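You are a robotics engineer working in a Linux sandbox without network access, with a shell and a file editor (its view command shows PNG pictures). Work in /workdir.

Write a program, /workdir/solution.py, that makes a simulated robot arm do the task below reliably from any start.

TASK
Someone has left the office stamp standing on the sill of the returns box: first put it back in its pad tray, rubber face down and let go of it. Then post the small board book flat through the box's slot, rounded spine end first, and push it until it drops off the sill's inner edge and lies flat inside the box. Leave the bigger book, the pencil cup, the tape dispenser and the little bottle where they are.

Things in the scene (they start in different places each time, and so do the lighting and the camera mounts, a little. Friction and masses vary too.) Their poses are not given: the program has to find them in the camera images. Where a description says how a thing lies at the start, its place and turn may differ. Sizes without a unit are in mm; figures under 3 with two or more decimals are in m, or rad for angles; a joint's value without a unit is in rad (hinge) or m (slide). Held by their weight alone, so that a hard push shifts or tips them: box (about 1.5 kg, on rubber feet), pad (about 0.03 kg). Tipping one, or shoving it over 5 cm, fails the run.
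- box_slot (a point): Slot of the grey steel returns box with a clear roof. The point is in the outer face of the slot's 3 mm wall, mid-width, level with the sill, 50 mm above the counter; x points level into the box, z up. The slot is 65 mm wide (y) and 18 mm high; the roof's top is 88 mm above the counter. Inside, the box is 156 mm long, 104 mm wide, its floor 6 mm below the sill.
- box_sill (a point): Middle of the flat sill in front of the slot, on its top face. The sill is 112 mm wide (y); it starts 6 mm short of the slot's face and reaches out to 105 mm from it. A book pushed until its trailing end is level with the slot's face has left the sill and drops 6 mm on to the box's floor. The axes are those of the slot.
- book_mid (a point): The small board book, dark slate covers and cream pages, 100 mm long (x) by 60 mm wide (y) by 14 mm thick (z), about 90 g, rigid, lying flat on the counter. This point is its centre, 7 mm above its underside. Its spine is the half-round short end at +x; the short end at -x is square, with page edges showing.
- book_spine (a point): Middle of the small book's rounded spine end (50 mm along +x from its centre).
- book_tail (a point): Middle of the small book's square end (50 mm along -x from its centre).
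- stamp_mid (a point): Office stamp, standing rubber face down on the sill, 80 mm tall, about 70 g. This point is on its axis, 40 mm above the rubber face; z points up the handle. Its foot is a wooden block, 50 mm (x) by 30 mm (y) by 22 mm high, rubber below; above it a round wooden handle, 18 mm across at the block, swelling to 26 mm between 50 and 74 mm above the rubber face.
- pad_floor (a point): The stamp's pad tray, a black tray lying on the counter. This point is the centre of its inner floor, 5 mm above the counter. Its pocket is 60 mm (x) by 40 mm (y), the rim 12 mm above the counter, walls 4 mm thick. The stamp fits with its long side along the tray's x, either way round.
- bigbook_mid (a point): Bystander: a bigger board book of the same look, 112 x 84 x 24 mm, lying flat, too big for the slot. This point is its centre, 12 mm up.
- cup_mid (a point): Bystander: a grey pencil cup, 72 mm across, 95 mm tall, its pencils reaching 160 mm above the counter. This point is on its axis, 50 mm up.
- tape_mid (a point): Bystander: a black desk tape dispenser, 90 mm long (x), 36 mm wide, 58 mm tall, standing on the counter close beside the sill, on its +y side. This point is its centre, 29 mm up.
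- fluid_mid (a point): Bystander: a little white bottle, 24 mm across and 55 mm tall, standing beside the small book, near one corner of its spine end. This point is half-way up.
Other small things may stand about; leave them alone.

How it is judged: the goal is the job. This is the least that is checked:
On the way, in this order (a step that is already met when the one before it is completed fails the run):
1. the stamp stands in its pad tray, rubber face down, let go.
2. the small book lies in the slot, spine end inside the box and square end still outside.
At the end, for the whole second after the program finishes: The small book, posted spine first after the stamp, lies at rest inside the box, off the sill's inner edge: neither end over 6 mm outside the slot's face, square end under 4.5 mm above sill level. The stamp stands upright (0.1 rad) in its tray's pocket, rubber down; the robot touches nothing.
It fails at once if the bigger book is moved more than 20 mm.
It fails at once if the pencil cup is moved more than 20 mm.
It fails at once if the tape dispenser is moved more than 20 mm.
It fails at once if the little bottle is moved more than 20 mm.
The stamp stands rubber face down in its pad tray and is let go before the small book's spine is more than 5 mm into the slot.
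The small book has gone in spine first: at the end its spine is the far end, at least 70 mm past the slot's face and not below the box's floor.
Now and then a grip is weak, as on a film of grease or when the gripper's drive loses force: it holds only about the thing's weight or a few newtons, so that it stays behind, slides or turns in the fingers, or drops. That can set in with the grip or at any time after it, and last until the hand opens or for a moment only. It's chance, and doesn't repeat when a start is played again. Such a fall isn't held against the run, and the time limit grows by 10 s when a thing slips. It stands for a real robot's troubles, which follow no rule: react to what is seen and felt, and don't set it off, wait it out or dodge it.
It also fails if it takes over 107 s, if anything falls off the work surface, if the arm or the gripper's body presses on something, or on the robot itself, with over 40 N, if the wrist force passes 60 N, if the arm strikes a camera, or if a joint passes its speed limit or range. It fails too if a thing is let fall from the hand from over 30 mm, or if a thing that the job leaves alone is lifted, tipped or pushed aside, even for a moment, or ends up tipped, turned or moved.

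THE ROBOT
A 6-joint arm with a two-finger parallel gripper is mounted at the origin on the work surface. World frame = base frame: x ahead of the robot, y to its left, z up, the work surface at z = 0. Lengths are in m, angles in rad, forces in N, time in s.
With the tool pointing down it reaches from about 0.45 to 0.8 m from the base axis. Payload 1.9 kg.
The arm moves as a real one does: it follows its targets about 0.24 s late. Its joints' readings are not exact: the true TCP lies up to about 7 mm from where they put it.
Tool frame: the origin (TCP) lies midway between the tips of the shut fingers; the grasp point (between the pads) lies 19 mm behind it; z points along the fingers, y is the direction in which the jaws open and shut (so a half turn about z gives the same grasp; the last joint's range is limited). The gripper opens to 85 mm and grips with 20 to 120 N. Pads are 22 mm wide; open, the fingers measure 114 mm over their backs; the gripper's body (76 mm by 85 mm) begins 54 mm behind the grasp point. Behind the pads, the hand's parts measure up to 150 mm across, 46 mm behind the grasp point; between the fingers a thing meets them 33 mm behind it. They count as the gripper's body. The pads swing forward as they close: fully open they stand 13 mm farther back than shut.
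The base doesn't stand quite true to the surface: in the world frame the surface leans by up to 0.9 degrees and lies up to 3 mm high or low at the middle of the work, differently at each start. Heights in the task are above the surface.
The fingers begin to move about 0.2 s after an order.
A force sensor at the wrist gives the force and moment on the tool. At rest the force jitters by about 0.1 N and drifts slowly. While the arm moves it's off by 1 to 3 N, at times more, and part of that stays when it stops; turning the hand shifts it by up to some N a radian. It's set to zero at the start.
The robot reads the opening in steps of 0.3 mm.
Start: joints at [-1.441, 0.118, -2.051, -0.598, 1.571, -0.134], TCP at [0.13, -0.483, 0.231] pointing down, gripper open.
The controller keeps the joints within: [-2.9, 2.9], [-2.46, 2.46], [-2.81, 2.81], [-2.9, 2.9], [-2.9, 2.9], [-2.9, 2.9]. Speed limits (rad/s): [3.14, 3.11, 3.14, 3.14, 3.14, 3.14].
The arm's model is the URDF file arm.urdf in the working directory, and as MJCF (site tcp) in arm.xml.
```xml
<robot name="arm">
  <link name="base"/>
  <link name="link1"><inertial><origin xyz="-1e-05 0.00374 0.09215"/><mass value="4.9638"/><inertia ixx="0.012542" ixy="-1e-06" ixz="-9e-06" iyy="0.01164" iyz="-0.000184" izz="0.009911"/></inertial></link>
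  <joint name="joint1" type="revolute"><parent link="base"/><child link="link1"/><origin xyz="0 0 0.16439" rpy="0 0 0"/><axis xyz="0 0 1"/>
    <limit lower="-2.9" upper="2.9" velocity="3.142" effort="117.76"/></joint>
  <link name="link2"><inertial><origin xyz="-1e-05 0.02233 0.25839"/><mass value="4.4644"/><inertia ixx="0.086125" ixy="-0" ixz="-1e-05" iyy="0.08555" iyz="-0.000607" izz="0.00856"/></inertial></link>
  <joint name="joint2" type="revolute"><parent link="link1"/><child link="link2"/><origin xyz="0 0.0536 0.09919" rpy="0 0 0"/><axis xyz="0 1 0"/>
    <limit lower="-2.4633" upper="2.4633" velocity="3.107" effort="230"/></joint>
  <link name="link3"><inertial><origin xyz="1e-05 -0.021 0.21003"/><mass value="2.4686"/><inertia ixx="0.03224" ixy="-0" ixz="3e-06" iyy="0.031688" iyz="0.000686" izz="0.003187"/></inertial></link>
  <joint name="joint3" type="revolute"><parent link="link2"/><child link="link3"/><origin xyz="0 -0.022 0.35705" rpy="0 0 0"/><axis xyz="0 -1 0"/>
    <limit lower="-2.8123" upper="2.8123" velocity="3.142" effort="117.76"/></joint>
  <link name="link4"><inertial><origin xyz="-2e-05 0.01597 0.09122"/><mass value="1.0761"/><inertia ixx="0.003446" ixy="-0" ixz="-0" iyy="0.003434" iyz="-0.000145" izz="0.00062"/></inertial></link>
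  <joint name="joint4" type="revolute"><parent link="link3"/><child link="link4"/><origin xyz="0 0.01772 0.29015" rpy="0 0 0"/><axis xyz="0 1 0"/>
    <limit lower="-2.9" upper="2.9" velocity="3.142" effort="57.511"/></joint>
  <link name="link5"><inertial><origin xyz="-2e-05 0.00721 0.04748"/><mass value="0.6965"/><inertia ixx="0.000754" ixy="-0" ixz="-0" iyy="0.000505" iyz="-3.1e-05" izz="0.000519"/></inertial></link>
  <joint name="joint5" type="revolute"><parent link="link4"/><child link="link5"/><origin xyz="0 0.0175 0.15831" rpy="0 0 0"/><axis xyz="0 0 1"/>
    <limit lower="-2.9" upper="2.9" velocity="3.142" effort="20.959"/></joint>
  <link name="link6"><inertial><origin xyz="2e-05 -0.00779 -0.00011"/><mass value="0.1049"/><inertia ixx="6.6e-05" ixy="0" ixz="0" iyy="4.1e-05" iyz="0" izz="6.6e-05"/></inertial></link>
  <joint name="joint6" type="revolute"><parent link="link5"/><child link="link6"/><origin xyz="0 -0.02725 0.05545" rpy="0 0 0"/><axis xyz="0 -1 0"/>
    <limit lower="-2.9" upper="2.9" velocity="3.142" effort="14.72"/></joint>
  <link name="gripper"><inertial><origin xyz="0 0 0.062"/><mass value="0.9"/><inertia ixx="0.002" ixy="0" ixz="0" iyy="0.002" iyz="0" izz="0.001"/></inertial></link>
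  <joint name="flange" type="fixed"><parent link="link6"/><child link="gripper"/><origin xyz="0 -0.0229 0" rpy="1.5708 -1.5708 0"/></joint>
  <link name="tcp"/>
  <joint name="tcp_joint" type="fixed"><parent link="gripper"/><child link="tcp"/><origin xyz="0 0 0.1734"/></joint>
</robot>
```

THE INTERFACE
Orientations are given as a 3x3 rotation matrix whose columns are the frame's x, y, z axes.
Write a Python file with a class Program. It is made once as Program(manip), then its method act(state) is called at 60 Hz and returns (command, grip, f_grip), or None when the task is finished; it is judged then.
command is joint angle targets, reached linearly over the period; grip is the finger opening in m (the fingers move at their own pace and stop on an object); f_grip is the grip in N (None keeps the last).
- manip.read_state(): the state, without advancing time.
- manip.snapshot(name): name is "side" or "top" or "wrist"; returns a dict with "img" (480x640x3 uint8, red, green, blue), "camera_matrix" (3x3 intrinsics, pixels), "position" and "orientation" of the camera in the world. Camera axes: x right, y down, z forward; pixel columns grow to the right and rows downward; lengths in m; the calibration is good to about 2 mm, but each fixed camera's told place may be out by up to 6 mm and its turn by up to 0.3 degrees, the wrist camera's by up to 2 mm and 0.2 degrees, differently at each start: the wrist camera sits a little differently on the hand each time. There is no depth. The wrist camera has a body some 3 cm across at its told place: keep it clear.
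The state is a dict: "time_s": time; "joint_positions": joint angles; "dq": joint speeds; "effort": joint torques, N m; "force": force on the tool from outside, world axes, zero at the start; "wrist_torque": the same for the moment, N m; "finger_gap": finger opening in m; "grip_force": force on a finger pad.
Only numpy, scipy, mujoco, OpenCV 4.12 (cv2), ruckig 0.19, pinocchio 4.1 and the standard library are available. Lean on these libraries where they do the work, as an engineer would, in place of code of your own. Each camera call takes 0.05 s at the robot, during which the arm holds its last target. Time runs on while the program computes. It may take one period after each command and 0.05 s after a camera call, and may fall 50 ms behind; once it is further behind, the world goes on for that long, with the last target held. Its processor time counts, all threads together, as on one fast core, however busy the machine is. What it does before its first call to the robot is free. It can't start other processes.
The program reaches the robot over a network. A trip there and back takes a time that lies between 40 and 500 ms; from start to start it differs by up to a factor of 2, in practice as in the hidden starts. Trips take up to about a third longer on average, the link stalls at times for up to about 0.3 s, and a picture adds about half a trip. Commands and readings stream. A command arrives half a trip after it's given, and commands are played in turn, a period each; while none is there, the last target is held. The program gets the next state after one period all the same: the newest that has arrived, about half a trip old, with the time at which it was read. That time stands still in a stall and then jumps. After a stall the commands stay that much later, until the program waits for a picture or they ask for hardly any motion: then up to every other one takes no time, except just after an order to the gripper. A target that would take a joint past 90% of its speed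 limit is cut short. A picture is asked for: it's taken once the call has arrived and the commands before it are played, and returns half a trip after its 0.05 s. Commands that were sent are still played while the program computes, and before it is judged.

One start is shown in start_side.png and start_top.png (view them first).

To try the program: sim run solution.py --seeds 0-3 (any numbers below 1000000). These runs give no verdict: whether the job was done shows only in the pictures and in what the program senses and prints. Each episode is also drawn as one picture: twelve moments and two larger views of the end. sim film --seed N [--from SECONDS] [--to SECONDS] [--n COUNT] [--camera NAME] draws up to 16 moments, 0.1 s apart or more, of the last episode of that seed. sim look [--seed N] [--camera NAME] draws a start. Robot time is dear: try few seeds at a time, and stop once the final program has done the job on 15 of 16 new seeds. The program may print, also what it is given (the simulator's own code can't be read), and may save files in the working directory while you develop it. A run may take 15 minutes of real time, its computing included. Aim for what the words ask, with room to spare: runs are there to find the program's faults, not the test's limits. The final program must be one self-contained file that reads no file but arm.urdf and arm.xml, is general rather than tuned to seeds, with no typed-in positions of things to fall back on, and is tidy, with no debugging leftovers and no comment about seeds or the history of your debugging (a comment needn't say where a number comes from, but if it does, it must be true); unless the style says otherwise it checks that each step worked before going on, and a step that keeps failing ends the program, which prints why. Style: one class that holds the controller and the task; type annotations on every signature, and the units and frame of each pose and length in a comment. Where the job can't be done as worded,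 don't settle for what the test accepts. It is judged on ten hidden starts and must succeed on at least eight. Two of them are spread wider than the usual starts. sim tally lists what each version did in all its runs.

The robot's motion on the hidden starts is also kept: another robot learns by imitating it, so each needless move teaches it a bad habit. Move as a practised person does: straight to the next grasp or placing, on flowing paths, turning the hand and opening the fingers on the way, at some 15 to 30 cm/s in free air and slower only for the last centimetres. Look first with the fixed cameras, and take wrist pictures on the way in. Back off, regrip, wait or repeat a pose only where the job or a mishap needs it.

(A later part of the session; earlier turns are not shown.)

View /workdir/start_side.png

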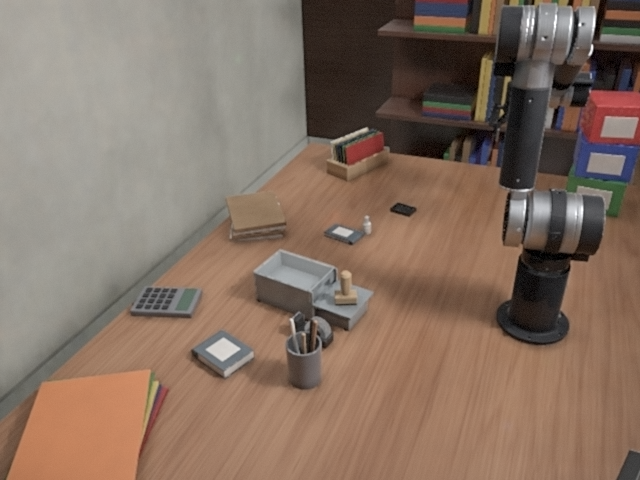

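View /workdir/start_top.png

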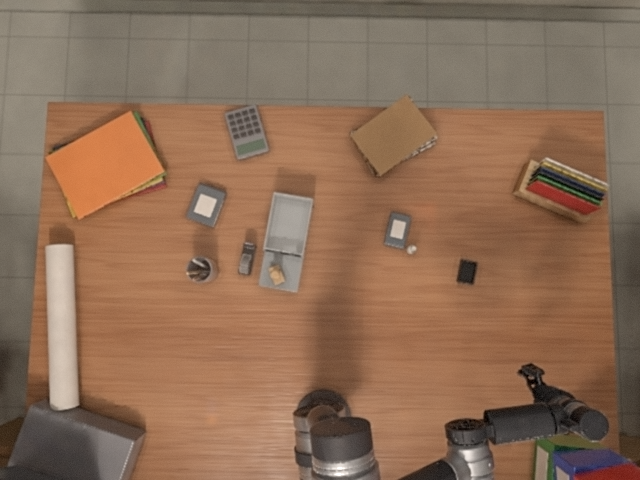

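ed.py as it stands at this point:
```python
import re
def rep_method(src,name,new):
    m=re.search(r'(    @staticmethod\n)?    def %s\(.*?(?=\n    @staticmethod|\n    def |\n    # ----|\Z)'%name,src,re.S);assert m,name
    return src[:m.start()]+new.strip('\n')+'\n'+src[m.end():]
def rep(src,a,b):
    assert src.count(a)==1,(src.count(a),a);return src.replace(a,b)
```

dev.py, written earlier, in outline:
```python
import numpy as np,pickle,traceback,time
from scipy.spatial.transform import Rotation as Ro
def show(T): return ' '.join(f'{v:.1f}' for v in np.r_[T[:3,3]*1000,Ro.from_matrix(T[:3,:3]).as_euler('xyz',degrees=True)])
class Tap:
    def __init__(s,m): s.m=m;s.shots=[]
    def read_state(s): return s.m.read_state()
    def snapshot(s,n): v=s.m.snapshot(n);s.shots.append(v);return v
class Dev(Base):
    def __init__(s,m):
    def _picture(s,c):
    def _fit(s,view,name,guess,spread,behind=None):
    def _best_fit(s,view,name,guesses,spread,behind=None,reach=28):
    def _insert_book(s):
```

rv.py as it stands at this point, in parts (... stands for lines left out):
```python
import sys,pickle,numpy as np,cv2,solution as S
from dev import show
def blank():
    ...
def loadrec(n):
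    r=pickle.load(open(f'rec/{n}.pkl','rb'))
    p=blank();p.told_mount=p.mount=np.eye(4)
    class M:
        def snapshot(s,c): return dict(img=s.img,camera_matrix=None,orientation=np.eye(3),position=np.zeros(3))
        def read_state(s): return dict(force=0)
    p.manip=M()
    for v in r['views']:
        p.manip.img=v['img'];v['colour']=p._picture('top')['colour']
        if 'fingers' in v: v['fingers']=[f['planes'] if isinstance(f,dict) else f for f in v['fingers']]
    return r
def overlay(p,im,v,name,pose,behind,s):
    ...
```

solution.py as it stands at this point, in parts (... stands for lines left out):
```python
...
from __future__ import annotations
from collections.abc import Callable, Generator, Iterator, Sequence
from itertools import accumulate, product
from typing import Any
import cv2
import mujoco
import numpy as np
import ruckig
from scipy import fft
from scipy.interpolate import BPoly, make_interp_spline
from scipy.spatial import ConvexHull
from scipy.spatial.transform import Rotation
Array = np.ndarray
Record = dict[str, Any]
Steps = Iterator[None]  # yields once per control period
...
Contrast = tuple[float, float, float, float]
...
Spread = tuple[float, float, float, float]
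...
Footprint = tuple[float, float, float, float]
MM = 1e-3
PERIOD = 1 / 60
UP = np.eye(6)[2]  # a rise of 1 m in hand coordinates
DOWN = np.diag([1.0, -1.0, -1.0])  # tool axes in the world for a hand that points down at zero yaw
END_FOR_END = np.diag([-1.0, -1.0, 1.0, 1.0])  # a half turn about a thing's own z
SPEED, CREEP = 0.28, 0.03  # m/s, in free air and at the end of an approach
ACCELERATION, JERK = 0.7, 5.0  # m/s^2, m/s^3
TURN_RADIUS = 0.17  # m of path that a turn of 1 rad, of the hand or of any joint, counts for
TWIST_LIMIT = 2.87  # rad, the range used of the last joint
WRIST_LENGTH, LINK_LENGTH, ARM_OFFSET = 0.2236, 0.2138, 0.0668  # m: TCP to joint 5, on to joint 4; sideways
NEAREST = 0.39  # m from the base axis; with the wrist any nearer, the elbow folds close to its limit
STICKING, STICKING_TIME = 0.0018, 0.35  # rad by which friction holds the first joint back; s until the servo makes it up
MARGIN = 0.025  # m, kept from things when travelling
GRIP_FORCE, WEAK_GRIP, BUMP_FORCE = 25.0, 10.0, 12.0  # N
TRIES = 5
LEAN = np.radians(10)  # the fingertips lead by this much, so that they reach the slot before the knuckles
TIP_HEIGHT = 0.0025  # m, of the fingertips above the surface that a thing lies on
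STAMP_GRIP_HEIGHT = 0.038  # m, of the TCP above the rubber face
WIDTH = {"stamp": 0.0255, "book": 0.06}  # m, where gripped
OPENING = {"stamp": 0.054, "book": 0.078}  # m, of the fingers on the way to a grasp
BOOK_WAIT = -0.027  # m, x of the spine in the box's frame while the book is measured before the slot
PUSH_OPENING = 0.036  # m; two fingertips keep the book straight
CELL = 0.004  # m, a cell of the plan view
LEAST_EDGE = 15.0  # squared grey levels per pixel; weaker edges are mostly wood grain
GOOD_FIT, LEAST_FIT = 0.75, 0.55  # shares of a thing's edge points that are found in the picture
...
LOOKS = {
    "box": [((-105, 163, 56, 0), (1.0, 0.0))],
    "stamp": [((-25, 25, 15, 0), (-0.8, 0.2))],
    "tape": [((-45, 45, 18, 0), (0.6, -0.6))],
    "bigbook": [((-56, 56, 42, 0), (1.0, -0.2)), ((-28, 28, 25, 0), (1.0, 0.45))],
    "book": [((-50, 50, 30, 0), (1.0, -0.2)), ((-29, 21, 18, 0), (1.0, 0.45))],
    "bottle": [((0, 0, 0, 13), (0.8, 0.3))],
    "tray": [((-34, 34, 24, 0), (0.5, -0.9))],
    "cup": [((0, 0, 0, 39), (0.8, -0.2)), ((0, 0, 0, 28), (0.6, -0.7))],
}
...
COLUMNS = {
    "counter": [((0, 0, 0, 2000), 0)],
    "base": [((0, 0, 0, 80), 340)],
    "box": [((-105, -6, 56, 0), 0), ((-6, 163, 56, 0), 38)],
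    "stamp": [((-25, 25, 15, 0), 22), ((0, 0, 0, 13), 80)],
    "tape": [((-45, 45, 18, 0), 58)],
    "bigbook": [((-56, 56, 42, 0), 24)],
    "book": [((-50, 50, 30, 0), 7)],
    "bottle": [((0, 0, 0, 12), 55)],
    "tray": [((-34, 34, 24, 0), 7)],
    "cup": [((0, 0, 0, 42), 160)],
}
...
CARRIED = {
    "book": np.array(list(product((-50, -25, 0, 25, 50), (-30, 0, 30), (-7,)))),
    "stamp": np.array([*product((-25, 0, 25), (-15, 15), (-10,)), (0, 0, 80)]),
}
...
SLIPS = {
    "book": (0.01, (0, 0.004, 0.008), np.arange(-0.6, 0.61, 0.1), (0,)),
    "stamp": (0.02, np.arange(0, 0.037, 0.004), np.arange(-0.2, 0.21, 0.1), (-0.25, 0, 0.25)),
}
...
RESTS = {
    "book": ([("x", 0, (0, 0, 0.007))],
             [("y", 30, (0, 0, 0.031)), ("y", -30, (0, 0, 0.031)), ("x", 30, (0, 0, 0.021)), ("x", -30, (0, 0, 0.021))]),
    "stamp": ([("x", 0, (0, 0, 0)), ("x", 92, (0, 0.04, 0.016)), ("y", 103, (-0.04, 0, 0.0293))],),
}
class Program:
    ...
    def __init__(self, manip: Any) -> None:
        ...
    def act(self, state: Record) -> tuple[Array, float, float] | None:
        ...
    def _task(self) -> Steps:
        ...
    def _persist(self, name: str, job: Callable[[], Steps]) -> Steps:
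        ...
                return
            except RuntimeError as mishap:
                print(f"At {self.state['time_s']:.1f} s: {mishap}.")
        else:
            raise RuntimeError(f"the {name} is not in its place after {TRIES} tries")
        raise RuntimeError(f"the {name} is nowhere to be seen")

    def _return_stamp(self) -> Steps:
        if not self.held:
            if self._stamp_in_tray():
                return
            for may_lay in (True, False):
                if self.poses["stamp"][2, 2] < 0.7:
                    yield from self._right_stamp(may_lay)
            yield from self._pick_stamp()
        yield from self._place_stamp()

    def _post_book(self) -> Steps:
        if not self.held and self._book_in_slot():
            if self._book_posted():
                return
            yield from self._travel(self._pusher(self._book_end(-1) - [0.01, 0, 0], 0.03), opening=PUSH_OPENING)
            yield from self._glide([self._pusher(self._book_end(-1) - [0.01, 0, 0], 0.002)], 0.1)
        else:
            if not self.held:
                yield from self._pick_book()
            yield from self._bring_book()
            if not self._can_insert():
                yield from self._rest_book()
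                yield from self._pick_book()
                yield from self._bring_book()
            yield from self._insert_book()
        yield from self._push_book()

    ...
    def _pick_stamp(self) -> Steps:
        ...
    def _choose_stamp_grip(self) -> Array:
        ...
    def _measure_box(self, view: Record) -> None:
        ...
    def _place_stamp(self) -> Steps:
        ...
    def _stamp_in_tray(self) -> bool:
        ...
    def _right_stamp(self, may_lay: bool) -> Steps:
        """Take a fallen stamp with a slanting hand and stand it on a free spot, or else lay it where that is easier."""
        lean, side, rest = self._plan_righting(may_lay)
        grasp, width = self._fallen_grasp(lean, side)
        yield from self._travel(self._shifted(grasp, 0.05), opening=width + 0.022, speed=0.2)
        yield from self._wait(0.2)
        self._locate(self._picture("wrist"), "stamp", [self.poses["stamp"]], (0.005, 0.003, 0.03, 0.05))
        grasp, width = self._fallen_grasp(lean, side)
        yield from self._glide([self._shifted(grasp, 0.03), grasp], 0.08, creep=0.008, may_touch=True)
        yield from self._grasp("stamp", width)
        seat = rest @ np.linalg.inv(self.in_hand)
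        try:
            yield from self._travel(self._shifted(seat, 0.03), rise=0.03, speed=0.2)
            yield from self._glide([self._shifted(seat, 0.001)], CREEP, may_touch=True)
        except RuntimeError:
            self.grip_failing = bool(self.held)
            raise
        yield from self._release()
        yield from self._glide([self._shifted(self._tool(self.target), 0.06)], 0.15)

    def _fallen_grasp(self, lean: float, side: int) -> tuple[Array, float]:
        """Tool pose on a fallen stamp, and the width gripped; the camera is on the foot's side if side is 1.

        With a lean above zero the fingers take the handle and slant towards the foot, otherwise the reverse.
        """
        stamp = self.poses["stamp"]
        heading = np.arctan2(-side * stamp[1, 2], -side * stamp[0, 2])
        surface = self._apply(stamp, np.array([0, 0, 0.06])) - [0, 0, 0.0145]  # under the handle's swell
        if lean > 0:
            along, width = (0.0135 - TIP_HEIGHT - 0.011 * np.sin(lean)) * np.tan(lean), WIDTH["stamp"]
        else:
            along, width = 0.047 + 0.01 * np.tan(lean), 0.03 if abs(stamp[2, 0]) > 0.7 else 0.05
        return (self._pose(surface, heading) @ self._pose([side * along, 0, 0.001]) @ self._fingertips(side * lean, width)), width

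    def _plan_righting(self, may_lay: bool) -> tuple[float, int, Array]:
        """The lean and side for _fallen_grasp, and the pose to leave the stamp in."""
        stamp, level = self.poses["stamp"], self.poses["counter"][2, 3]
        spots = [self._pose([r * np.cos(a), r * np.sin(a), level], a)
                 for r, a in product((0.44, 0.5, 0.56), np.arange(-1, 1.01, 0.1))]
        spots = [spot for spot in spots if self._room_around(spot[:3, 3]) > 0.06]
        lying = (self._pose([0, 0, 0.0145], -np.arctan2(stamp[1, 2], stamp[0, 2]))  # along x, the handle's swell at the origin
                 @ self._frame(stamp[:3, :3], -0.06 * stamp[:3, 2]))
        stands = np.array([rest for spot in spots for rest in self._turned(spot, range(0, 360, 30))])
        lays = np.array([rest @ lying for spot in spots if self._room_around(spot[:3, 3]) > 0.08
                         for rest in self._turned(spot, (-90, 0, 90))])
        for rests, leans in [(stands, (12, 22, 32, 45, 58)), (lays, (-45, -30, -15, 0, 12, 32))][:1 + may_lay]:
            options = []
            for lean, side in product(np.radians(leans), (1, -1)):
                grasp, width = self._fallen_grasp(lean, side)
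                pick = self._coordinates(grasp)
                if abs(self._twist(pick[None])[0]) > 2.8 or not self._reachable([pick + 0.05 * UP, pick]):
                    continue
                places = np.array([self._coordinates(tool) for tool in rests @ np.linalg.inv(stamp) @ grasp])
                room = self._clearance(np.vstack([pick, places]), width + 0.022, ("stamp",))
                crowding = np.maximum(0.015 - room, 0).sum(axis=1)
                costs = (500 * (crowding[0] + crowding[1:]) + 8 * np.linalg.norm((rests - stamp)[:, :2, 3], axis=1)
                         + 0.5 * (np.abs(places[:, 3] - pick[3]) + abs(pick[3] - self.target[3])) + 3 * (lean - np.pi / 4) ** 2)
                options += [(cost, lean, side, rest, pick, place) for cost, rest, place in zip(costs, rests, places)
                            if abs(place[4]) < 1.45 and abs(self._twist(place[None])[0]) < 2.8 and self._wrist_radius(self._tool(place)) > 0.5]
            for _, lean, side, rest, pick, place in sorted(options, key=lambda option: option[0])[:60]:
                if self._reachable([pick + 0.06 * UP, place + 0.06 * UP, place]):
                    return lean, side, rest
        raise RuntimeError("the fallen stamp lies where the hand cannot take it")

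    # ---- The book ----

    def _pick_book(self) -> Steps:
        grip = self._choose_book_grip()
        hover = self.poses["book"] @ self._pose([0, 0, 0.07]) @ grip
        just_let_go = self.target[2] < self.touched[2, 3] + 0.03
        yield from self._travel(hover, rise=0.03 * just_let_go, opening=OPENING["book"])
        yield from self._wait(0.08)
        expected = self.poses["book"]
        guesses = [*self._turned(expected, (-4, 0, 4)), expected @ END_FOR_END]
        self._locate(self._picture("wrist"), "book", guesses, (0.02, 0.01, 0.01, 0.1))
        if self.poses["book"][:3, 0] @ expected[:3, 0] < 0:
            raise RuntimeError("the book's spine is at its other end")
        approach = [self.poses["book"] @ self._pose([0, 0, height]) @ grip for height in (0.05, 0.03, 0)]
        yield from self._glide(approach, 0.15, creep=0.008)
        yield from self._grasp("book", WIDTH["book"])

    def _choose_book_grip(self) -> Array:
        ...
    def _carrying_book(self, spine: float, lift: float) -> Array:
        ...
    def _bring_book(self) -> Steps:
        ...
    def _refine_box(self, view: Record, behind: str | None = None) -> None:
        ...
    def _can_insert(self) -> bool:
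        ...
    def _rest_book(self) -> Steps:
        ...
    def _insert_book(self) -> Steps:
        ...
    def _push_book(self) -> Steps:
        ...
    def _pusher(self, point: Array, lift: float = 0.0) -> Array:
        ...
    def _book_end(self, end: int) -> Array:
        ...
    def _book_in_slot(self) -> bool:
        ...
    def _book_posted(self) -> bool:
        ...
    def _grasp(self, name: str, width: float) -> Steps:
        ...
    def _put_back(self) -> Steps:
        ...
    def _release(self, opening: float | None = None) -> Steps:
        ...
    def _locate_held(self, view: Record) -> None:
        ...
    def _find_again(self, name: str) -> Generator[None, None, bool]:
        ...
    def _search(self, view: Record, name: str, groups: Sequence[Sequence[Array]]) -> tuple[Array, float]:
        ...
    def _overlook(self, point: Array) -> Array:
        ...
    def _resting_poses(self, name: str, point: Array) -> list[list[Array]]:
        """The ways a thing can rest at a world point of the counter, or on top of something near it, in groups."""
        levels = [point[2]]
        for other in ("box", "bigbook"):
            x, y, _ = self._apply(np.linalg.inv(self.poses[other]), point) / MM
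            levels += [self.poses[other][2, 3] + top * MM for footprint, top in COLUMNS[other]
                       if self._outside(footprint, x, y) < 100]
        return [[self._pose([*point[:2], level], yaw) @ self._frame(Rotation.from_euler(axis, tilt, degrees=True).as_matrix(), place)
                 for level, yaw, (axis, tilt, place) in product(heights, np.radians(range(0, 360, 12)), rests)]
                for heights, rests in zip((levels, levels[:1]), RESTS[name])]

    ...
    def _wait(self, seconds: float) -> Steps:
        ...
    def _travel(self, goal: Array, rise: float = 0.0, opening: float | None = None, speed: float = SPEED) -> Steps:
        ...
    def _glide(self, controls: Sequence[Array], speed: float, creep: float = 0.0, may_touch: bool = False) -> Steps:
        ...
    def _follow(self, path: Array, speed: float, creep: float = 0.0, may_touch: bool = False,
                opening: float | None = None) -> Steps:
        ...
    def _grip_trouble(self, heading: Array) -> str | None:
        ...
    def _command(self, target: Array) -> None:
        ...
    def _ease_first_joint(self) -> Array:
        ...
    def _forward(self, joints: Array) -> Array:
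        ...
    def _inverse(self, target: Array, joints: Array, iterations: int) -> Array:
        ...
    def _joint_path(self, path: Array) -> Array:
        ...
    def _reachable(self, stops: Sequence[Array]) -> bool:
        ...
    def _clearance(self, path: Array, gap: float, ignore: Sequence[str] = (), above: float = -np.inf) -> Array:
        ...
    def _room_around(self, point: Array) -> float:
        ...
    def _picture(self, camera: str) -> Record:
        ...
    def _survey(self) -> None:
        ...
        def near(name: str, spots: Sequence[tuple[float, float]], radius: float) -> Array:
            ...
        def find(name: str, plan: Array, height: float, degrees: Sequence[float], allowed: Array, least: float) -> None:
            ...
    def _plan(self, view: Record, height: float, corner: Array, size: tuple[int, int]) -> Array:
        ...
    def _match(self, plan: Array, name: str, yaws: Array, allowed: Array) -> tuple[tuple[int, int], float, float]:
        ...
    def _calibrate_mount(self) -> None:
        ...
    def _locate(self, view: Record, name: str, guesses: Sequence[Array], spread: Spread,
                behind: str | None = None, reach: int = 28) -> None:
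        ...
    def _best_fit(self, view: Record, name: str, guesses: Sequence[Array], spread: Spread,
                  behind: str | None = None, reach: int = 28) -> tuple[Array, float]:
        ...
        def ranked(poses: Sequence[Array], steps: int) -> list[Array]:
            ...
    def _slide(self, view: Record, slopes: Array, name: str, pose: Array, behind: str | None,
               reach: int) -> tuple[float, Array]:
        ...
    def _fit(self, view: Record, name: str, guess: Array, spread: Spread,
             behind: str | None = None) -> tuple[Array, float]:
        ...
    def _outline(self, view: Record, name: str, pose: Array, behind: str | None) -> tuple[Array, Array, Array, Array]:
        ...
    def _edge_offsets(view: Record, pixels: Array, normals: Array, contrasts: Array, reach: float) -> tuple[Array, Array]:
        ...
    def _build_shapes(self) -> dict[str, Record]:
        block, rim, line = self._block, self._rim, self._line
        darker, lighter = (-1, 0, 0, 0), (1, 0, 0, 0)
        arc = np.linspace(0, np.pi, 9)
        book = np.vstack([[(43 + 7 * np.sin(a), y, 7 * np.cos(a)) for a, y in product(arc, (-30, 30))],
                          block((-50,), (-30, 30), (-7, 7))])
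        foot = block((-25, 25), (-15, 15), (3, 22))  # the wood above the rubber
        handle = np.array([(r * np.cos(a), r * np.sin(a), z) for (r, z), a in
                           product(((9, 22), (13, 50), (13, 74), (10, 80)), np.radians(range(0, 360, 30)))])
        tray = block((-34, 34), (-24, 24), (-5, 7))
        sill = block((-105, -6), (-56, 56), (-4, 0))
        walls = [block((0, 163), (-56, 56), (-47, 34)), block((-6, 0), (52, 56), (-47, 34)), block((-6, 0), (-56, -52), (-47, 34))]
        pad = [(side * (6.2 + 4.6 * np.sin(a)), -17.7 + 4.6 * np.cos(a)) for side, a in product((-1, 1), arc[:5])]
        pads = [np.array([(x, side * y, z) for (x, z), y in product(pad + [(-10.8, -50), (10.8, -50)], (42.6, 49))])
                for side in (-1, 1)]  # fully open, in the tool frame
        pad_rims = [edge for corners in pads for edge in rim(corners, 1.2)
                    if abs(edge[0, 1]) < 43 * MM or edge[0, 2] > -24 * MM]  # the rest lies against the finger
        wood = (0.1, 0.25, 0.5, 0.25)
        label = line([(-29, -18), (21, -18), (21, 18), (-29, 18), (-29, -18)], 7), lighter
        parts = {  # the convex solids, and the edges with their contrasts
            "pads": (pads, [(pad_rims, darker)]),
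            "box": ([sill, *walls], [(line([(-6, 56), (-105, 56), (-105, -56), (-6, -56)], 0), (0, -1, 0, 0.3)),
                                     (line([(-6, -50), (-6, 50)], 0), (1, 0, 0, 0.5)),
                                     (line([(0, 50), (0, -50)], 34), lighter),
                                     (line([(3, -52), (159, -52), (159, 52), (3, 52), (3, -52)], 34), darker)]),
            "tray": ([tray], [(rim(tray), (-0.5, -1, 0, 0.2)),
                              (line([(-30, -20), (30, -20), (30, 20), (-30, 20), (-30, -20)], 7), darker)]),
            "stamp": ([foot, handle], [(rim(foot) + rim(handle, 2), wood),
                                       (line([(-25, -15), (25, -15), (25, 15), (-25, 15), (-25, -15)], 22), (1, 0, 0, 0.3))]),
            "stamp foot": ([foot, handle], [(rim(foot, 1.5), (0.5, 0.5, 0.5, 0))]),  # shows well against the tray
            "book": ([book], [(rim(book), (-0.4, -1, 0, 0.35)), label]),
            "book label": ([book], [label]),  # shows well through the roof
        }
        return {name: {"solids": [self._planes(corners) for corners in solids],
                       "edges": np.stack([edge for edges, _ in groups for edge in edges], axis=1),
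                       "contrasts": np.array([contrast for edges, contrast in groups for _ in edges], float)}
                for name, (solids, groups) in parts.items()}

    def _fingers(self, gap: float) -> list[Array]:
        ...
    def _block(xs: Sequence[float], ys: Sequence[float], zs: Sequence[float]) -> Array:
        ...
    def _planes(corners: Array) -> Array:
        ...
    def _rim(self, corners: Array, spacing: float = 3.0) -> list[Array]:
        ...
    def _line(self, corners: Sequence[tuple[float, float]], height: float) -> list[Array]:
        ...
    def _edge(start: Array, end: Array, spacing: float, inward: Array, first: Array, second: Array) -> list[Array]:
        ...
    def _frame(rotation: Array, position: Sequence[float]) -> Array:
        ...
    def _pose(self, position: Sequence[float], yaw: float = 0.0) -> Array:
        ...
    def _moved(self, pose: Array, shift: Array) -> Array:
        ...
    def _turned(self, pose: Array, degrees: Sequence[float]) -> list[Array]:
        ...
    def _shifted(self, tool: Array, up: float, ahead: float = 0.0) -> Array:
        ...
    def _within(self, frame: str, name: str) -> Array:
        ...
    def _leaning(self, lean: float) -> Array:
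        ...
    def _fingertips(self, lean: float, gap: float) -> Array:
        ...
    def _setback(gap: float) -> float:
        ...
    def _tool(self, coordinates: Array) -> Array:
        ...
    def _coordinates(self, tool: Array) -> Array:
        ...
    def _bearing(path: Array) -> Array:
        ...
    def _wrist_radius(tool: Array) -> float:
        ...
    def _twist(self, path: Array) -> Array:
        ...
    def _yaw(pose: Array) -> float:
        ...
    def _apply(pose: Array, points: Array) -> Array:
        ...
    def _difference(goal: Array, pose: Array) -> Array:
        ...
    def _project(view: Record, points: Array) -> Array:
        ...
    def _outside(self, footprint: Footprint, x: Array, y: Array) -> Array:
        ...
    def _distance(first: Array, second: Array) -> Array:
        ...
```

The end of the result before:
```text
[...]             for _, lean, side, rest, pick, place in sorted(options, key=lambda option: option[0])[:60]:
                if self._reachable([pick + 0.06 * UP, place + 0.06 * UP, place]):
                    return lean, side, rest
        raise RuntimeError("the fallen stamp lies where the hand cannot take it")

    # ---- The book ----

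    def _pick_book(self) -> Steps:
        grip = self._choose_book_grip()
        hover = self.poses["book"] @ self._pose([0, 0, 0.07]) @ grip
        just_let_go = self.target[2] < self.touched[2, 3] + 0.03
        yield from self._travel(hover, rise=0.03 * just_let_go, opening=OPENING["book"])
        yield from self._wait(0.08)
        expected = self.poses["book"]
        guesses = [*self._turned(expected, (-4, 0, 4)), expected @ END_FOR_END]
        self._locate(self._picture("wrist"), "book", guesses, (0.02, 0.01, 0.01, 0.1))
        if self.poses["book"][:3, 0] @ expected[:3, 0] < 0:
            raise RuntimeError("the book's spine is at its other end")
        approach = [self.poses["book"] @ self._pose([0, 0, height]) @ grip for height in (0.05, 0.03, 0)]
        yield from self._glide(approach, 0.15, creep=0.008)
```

```bash
cd /workdir && python - <<'E'
from ed import *
s=open('solution.py').read()
s=rep_method(s,'_plan_righting','''
    def _plan_righting(self, may_lay: bool) -> tuple[float, int, Array]:
        """The lean and side for _fallen_grasp, and the pose to leave the stamp in."""
        stamp = self.poses["stamp"]
        spots = [self._pose([r * np.cos(a), r * np.sin(a), self.poses["counter"][2, 3]], a)
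                 for r, a in product((0.44, 0.5, 0.56), np.arange(-1, 1.01, 0.1))]
        stands = [rest for spot in spots if self._room_around(spot[:3, 3]) > 0.06
                  for rest in self._turned(spot, range(0, 360, 30))]
        plan = self._plan_move(np.array(stands), (12, 22, 32, 45, 58))
        if may_lay and not plan:
            lying = (self._pose([0, 0, 0.0145], -np.arctan2(stamp[1, 2], stamp[0, 2]))
                     @ self._frame(stamp[:3, :3], -0.06 * stamp[:3, 2]))  # along x, the handle's swell over the origin
            lays = [rest @ lying for spot in spots if self._room_around(spot[:3, 3]) > 0.08
                    for rest in self._turned(spot, (-90, 0, 90))]
            plan = self._plan_move(np.array(lays), (-45, -30, -15, 0, 12, 32))
        if not plan:
            raise RuntimeError("the fallen stamp lies where the hand cannot take it")
        return plan

    def _plan_move(self, rests: Array, leans: Sequence[float]) -> tuple[float, int, Array] | None:
        """The easiest way, if any, to bring the fallen stamp to one of these poses with one of these leans (degrees)."""
        stamp, options = self.poses["stamp"], []
        for lean, side in product(np.radians(leans), (1, -1)):
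            grasp, width = self._fallen_grasp(lean, side)
            pick = self._coordinates(grasp)
            if abs(self._twist(pick[None])[0]) > 2.8 or not self._reachable([pick + 0.05 * UP, pick]):
                continue
            tools = rests @ np.linalg.inv(stamp) @ grasp
            places = np.array([self._coordinates(tool) for tool in tools])
            room = self._clearance(np.vstack([pick, places]), width + 0.022, ("stamp",))
            room = np.minimum(room[0], room[1:])
            turning = np.abs(places[:, 3] - pick[3]) + abs(pick[3] - self.target[3])
            costs = (500 * np.maximum(0.015 - room, 0).sum(axis=1) + 8 * np.linalg.norm((rests - stamp)[:, :2, 3], axis=1)
                     + 0.5 * turning + 3 * (lean - np.pi / 4) ** 2)
            usable = ((room.min(axis=1) > -0.004) & (np.abs(places[:, 4]) < 1.45) & (np.abs(self._twist(places)) < 2.8)
                      & [self._wrist_radius(tool) > 0.5 for tool in tools])
            options += [(costs[k], lean, side, rests[k], pick, places[k]) for k in np.flatnonzero(usable)]
        for _, lean, side, rest, pick, place in sorted(options, key=lambda option: option[0])[:60]:
            if self._reachable([pick + 0.06 * UP, place + 0.06 * UP, place]):
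                return lean, side, rest
        return None
''')
s=rep(s,'''        return (self._pose(surface, heading) @ self._pose([side * along, 0, 0.001]) @ self._fingertips(side * lean, width)), width
''','''        spot = self._pose(surface, heading) @ self._pose([side * along, 0, 0.001])
        return spot @ self._fingertips(side * lean, width), width
''')
s=rep(s,'''        return [[self._pose([*point[:2], level], yaw) @ self._frame(Rotation.from_euler(axis, tilt, degrees=True).as_matrix(), place)
''','''        return [[self._pose([*point[:2], level], yaw)
                 @ self._frame(Rotation.from_euler(axis, tilt, degrees=True).as_matrix(), place)
''')
s=rep(s,'''        walls = [block((0, 163), (-56, 56), (-47, 34)), block((-6, 0), (52, 56), (-47, 34)), block((-6, 0), (-56, -52), (-47, 34))]
''','''        walls = [block(xs, ys, (-47, 34)) for xs, ys in (((0, 163), (-56, 56)), ((-6, 0), (52, 56)), ((-6, 0), (-56, -52)))]
''')
s=rep(s,'''    def _return_stamp(self) -> Steps:
''','''    def _return_stamp(self) -> Steps:
        """Bring the stamp to its tray, from wherever it now is."""
''')
s=rep(s,'''    def _post_book(self) -> Steps:
''','''    def _post_book(self) -> Steps:
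        """Bring the book into the box, from wherever it now is."""
''')
open('solution.py','w').write(s)
E
python mock.py 0-60 "('stamp','drop',95)"|cut -c1-230; python mock.py 0-10 None; python - <<'E'
import pickle,mock,numpy as np
from dev import show
for n,k in(('46087',4),('01964',5)):
    r=pickle.load(open(f'rec/{n}.pkl','rb'));f=[f for f in r['fits'] if f['k']==k][0]
    m=mock.Mock(0);m._calibrate_mount();m.poses=dict(f['poses'])
    t=r['views'][k-1]['t'];l=[l for l in r['log'] if l[0]['time_s']>=t][0];m.joints=l[0]['joint_positions'];m.target=m._coordinates(m._forward(m.joints))
    p=m._plan_righting(True);print(np.degrees(p[0]),p[1],show(p[2]))
E
```

```text
6 t 41 v 1.73 room -1 cup@16.8 q6 2.396 q3 -2.45 -0.70 At 6.3 s: the stamp slipped from the fingers. | Done: the stamp stands in its tray and the book lies in the box. | 
10 t 28 v 1.30 room 5 cup@12.9 q6 2.773 q3 -2.18 -1.40 At 6.2 s: the stamp slipped from the fingers. | Done: the stamp stands in its tray and the book lies in the box. | 
11 t 43 v 1.66 room 6 tape@11.0 q6 2.577 q3 -2.64 -1.33 At 6.3 s: the stamp slipped from the fingers. | Done: the stamp stands in its tray and the book lies in the box. | 
12 t 36 v 1.71 room 4 tape@11.4 q6 2.636 q3 -2.57 -1.27 At 6.6 s: the stamp slipped from the fingers. | Done: the stamp stands in its tray and the book lies in the box. | 
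17 t 35 v 1.66 room 7 tape@11.3 q6 2.140 q3 -2.27 -0.60 At 6.3 s: the stamp slipped from the fingers. | Done: the stamp stands in its tray and the book lies in the box. | 
29 t 35 v 1.67 room 2 cup@25.1 q6 2.849 q3 -2.69 -1.14 At 6.2 s: the stamp slipped from the fingers. | Done: the stamp stands in its tray and the book lies in the box. | 
37 t 33 v 0.96 room 41 tape@5.5 q6 0.903 q3 -2.40 -1.91 it. | At 21.4 s: the fallen stamp lies where the hand cannot take it. | At 27.4 s: the fallen stamp lies where the hand cannot take it. | At 33.3 s: the fallen stamp lies whe
49 t 43 v 1.70 room 2 cup@19.9 q6 2.870 q3 -2.60 -0.86 At 6.5 s: the stamp slipped from the fingers. | Done: the stamp stands in its tray and the book lies in the box. | 
('stamp', 'drop', 95) flagged 8 of 60 time [25.1 34.  43.3]
None flagged 0 of 10 time [17.7 20.5 22.2]
-14.999999999999998 1 494.7 92.7 32.3 179.9 73.8 -72.9
-14.999999999999998 1 356.3 355.6 32.3 177.3 75.4 -41.2
```

```bash
cd /workdir && sim run solution.py --seeds 100-103
```

```text
seed 100: ran (27.47 s, 0.56 s of it while the program computed)
  peaks (forces smoothed over 0.04 s; joint_speed as a share of its limit): {'wrist_N': 5.47, 'joint_speed': 0.44}
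  printed:
    Done: the stamp stands in its tray and the book lies in the box.
seed 101: ran (25.2 s, 0.54 s of it while the program computed)
  peaks (forces smoothed over 0.04 s; joint_speed as a share of its limit): {'wrist_N': 7.05, 'joint_speed': 0.23}
  printed:
    Done: the stamp stands in its tray and the book lies in the box.
seed 102: ran (26.29 s, 0.49 s of it while the program computed)
  peaks (forces smoothed over 0.04 s; joint_speed as a share of its limit): {'wrist_N': 6.1, 'joint_speed': 0.47}
  printed:
    Done: the stamp stands in its tray and the book lies in the box.
seed 103: ran (25.1 s, 0.41 s of it while the program computed)
  peaks (forces smoothed over 0.04 s; joint_speed as a share of its limit): {'wrist_N': 4.29, 'joint_speed': 0.36}
  printed:
    Done: the stamp stands in its tray and the book lies in the box.
seed 100 drawn, picture: /workdir/pics/film_52_100.png
seed 101 drawn, picture: /workdir/pics/film_52_101.png
seed 102 drawn, picture: /workdir/pics/film_52_102.png
seed 103 drawn, picture: /workdir/pics/film_52_103.png
4 run
```

View /workdir/pics/film_52_100.png

```bash
cd /workdir && sim run solution.py --seeds 104-107 | grep -v printed
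```

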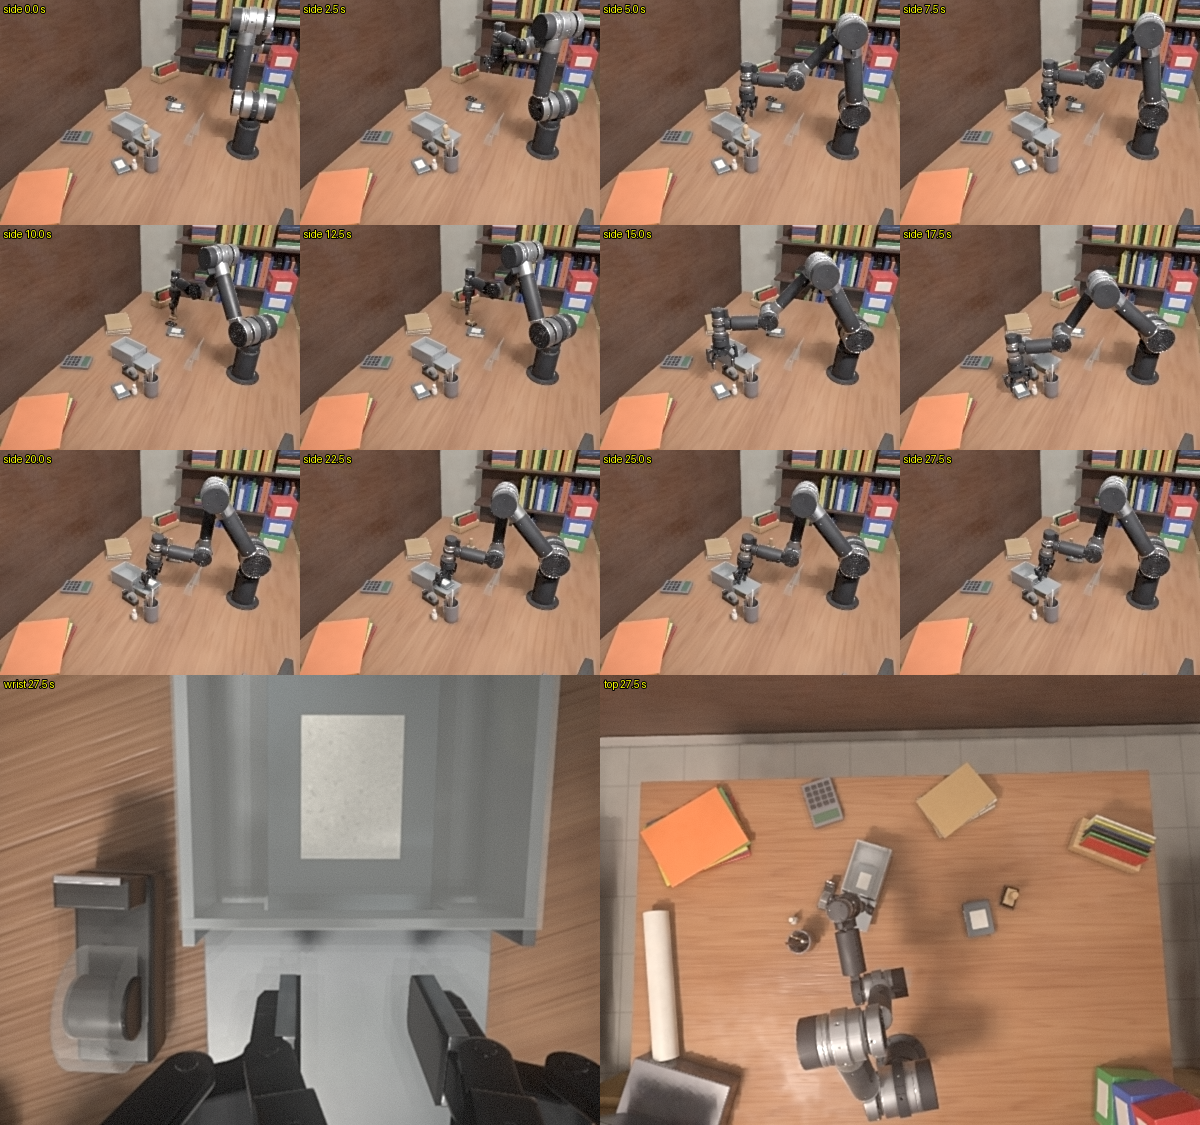

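```text
seed 104: ran (24.55 s, 0.41 s of it while the program computed)
  peaks (forces smoothed over 0.04 s; joint_speed as a share of its limit): {'wrist_N': 7.12, 'joint_speed': 0.48}
    Done: the stamp stands in its tray and the book lies in the box.
seed 105: ran (28.78 s, 0.64 s of it while the program computed)
  peaks (forces smoothed over 0.04 s; joint_speed as a share of its limit): {'wrist_N': 8.61, 'joint_speed': 0.52}
    At 14.8 s: the book slipped from the fingers.
    Done: the stamp stands in its tray and the book lies in the box.
seed 106: ran (41.33 s, 1.88 s of it while the program computed)
  peaks (forces smoothed over 0.04 s; joint_speed as a share of its limit): {'wrist_N': 6.71, 'joint_speed': 0.52}
    At 6.9 s: the grip on the stamp turned weak.
    At 7.7 s: the stamp slipped from the fingers.
    Done: the stamp stands in its tray and the book lies in the box.
seed 107: ran (23.85 s, 0.27 s of it while the program computed)
  peaks (forces smoothed over 0.04 s; joint_speed as a share of its limit): {'wrist_N': 9.89, 'joint_speed': 0.25}
    Done: the stamp stands in its tray and the book lies in the box.
seed 104 drawn, picture: /workdir/pics/film_56_104.png
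seed 105 drawn, picture: /workdir/pics/film_56_105.png
seed 106 drawn, picture: /workdir/pics/film_56_106.png
seed 107 drawn, picture: /workdir/pics/film_56_107.png
4 run
```

View /workdir/pics/film_56_106.png

```bash
cd /workdir && sim run solution.py --seeds 108-111 | grep -v printed; sim tally | tail -3
```

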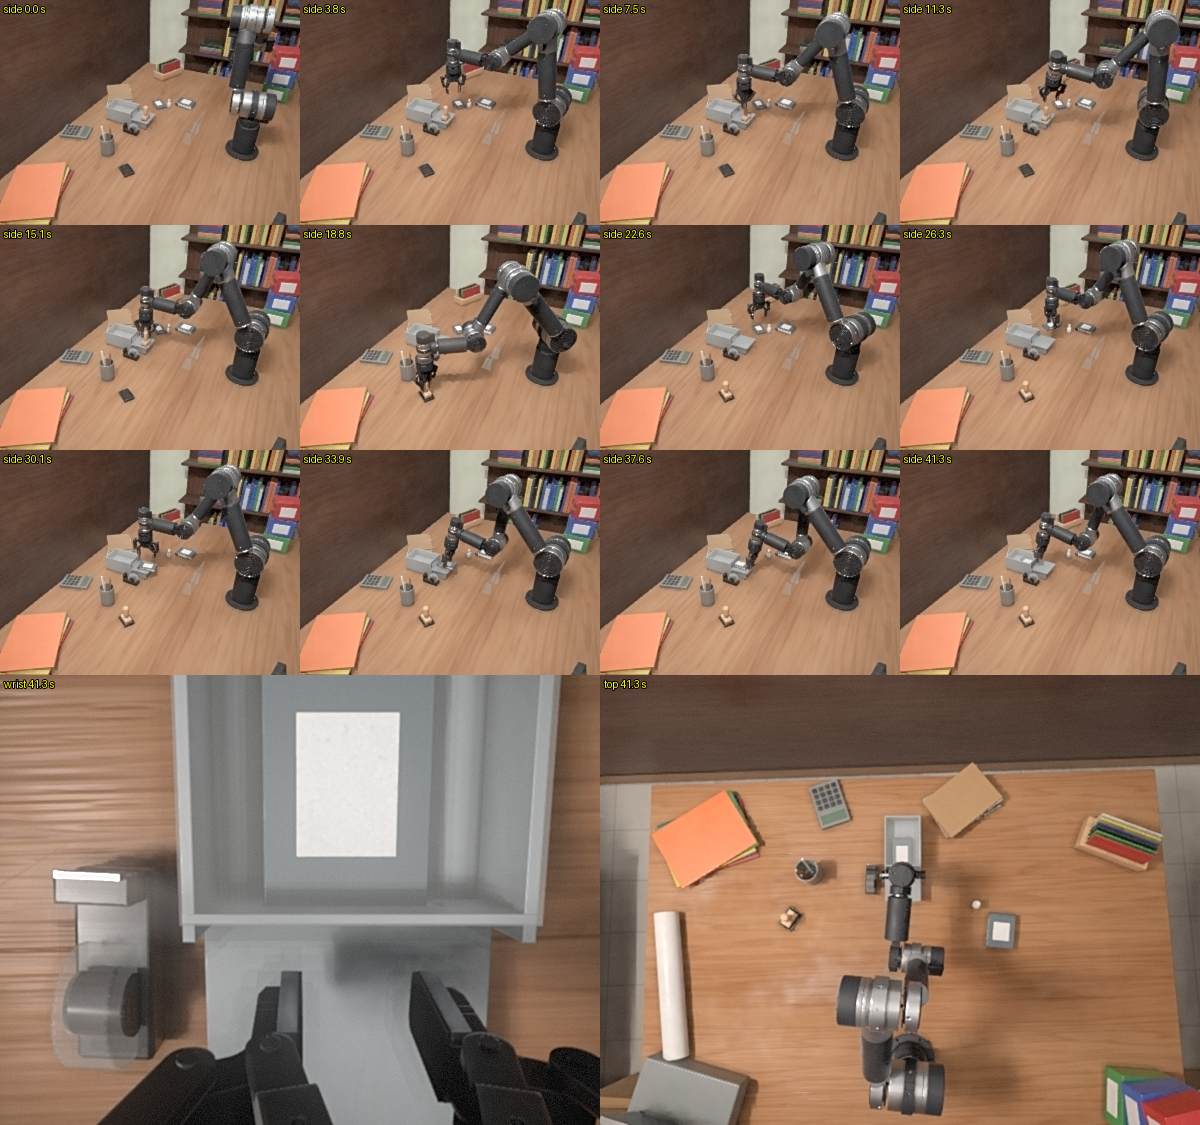

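```text
seed 108: ran (24.34 s, 0.57 s of it while the program computed)
  peaks (forces smoothed over 0.04 s; joint_speed as a share of its limit): {'wrist_N': 9.67, 'joint_speed': 0.52}
    Done: the stamp stands in its tray and the book lies in the box.
seed 109: ran (32.87 s, 2.02 s of it while the program computed)
  peaks (forces smoothed over 0.04 s; joint_speed as a share of its limit): {'wrist_N': 6.0, 'joint_speed': 0.44}
    At 6.5 s: the grip on the stamp turned weak.
    At 7.3 s: the stamp slipped from the fingers.
    Done: the stamp stands in its tray and the book lies in the box.
seed 110: ran (25.52 s, 0.42 s of it while the program computed)
  peaks (forces smoothed over 0.04 s; joint_speed as a share of its limit): {'wrist_N': 4.06, 'joint_speed': 0.43}
    Done: the stamp stands in its tray and the book lies in the box.
seed 111: ran (25.63 s, 0.45 s of it while the program computed)
  peaks (forces smoothed over 0.04 s; joint_speed as a share of its limit): {'wrist_N': 9.67, 'joint_speed': 0.26}
    Done: the stamp stands in its tray and the book lies in the box.
seed 108 drawn, picture: /workdir/pics/film_60_108.png
seed 109 drawn, picture: /workdir/pics/film_60_109.png
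seed 110 drawn, picture: /workdir/pics/film_60_110.png
seed 111 drawn, picture: /workdir/pics/film_60_111.png
4 run
version 8, fault.py: 1 runs, on seeds 8; peak wrist force 6 N, highest fall 31 mm, largest shift of a thing to be left alone 0 mm
version 9, fault.py: 1 runs, on seeds 11; peak wrist force 25 N, highest fall 29 mm, largest shift of a thing to be left alone 0 mm
version 10, solution.py as it stands: 12 runs, on seeds 100-111; peak wrist force 10 N, highest fall 1 mm, largest shift of a thing to be left alone 0 mm
```

```bash
cd /workdir && sim run solution.py --seeds 112-115 | grep -v printed; sim tally; python - <<'E'
import cv2,glob,numpy as np
ims=[]
for s in range(100,116):
    im=cv2.imread(glob.glob(f'pics/film_*_{s}.png')[-1]);w=im[675:,:600];t=im[675:,600:]
    c=np.hstack([cv2.resize(w[:330,140:600],(230,165),interpolation=cv2.INTER_AREA).repeat(1,0),]);
    a=cv2.resize(w[:330,150:580],(215,165),interpolation=cv2.INTER_AREA);a=cv2.resize(a,(260,200))
    b=t[120:320,130:470]
    x=np.hstack([a,b]);cv2.putText(x,str(s),(4,18),0,.6,(0,255,255),2);ims.append(x)
ims+=[ims[0]*0]*2
cv2.imwrite('out/z.png',np.vstack([np.hstack(ims[i:i+3]) for i in range(0,18,3)]))
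E
```

View /workdir/out/z.png

```text
seed 112: ran (26.0 s, 0.47 s of it while the program computed)
  peaks (forces smoothed over 0.04 s; joint_speed as a share of its limit): {'wrist_N': 8.96, 'joint_speed': 0.52}
    Done: the stamp stands in its tray and the book lies in the box.
seed 113: ran (24.78 s, 0.58 s of it while the program computed)
  peaks (forces smoothed over 0.04 s; joint_speed as a share of its limit): {'wrist_N': 5.07, 'joint_speed': 0.44}
    Done: the stamp stands in its tray and the book lies in the box.
seed 114: ran (21.71 s, 0.61 s of it while the program computed)
  peaks (forces smoothed over 0.04 s; joint_speed as a share of its limit): {'wrist_N': 6.55, 'joint_speed': 0.28}
    Done: the stamp stands in its tray and the book lies in the box.
seed 115: ran (22.72 s, 0.38 s of it while the program computed)
  peaks (forces smoothed over 0.04 s; joint_speed as a share of its limit): {'wrist_N': 6.49, 'joint_speed': 0.49}
    Done: the stamp stands in its tray and the book lies in the box.
seed 112 drawn, picture: /workdir/pics/film_64_112.png
seed 113 drawn, picture: /workdir/pics/film_64_113.png
seed 114 drawn, picture: /workdir/pics/film_64_114.png
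seed 115 drawn, picture: /workdir/pics/film_64_115.png
4 run
version 1, grab.py: 1 runs, on seeds 0; peak wrist force 0 N, highest fall 0 mm, largest shift of a thing to be left alone 0 mm
version 2, grab.py: 15 runs, on seeds 1-15; peak wrist force 0 N, highest fall 0 mm, largest shift of a thing to be left alone 0 mm
version 3, explore.py: 1 runs, on seeds 0; peak wrist force 1 N, highest fall 0 mm, largest shift of a thing to be left alone 0 mm
version 4, dev.py: 5 runs, on seeds 0-1; peak wrist force 9 N, highest fall 0 mm, largest shift of a thing to be left alone 0 mm
version 5, dev.py: 6 runs, on seeds 2-7; peak wrist force 11 N, highest fall 0 mm, largest shift of a thing to be left alone 0 mm
version 6, dev.py: 14 runs, on seeds 2-15; peak wrist force 28 N, highest fall 7 mm, largest shift of a thing to be left alone 0 mm
version 7, fault.py: 4 runs, on seeds 8-9; peak wrist force 19 N, highest fall 82 mm, largest shift of a thing to be left alone 0 mm
version 8, fault.py: 1 runs, on seeds 8; peak wrist force 6 N, highest fall 31 mm, largest shift of a thing to be left alone 0 mm
version 9, fault.py: 1 runs, on seeds 11; peak wrist force 25 N, highest fall 29 mm, largest shift of a thing to be left alone 0 mm
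version 10, solution.py as it stands: 16 runs, on seeds 100-115; peak wrist force 10 N, highest fall 1 mm, largest shift of a thing to be left alone 0 mm
```

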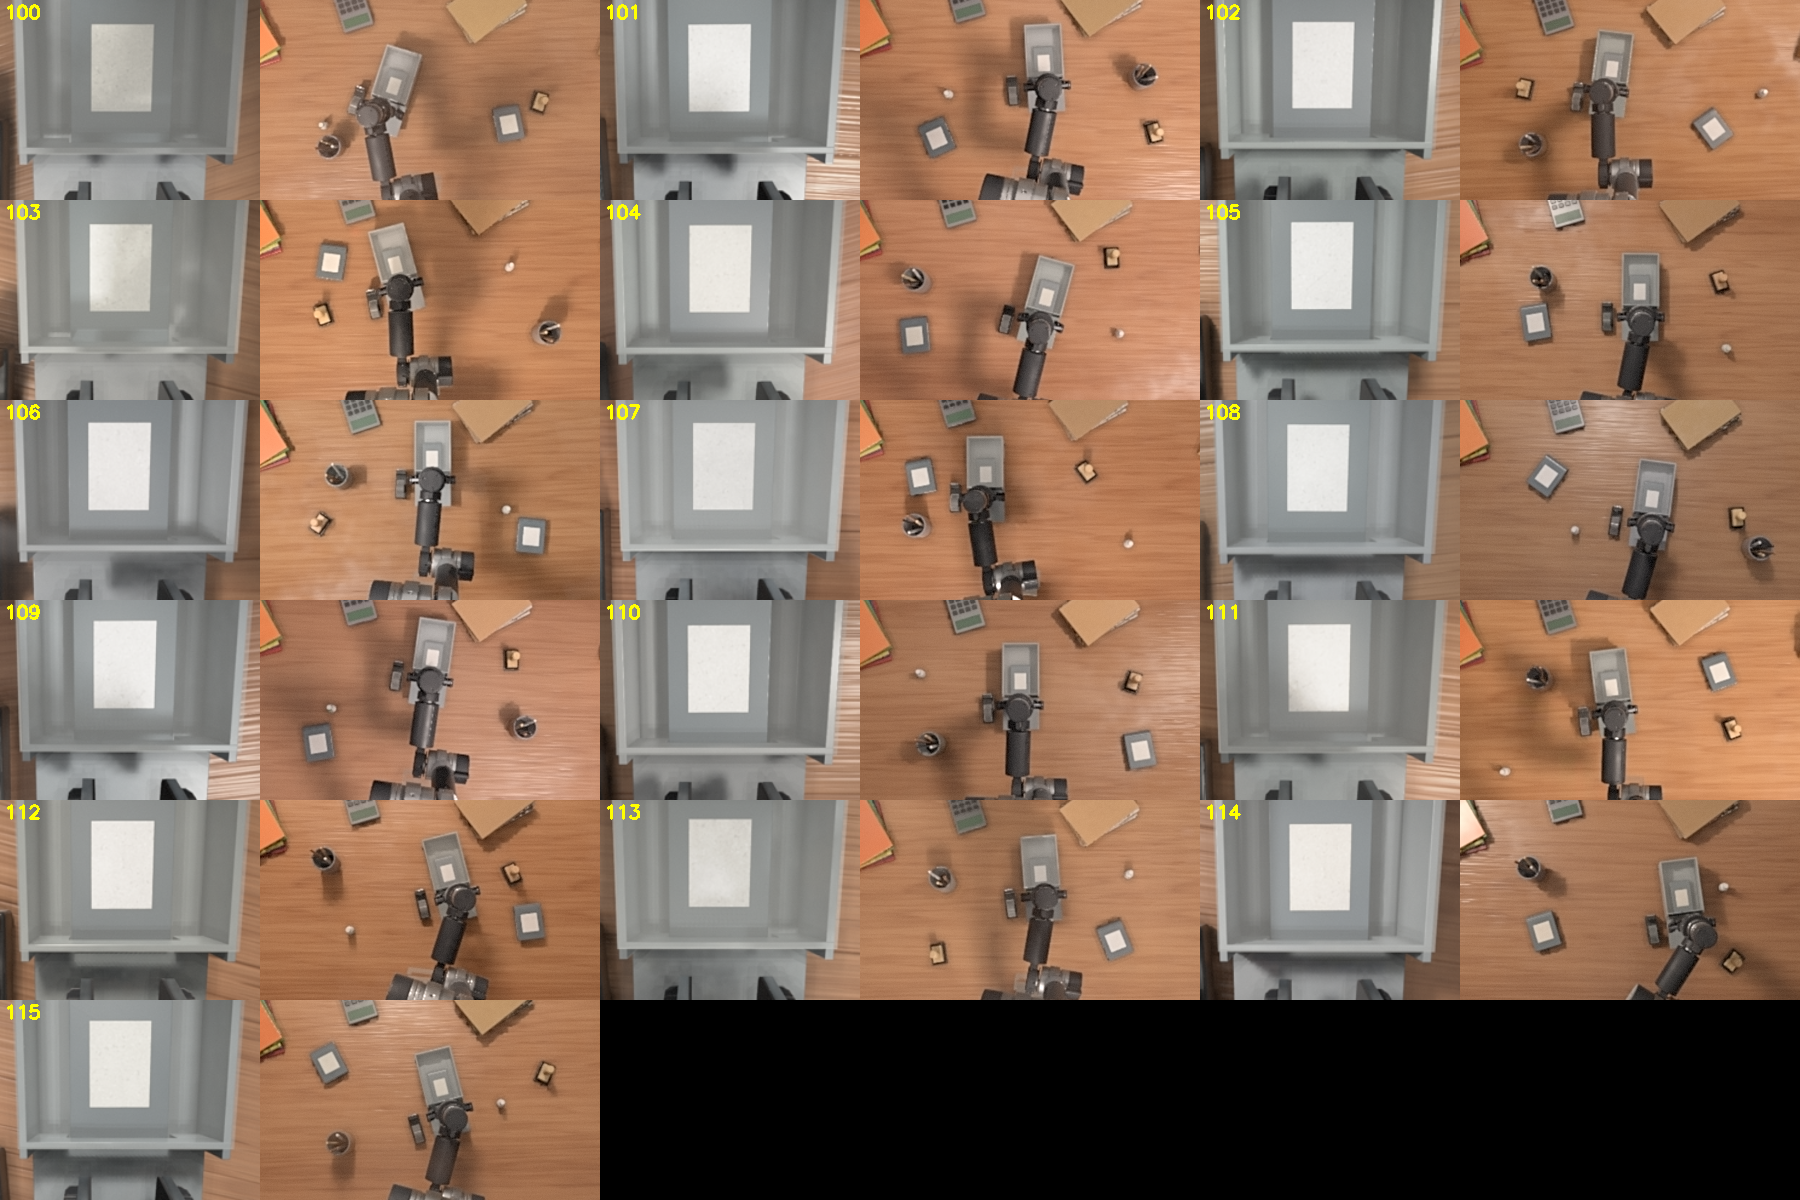

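```bash
cd /workdir && grep -n -i "seed\|debug\|pickle\|open(\|print(" solution.py; python - <<'E'
import ast,re
src=open('solution.py').read();t=ast.parse(src)
print('classes',[n.name for n in ast.walk(t) if isinstance(n,ast.ClassDef)])
F=[n for n in ast.walk(t) if isinstance(n,ast.FunctionDef)]
print('unannotated',[f.name for f in F if f.returns is None or any(a.annotation is None and a.arg!='self' for a in f.args.args)])
names=[f.name for f in F]+re.findall(r'^([A-Z_]+)\b',src,re.M)
print('unused',[n for n in set(names) if len(re.findall(r'\b%s\b'%n,src))<2])
E
sim tally | tail -1
```

```text
150:            print(f"Stopped: {reason}.")
161:        print("Done: the stamp stands in its tray and the book lies in the box.")
174:                print(f"At {self.state['time_s']:.1f} s: {mishap}.")
classes ['Program']
unannotated []
unused ['__init__', 'act']
version 10, solution.py as it stands: 16 runs, on seeds 100-115; peak wrist force 10 N, highest fall 1 mm, largest shift of a thing to be left alone 0 mm
```

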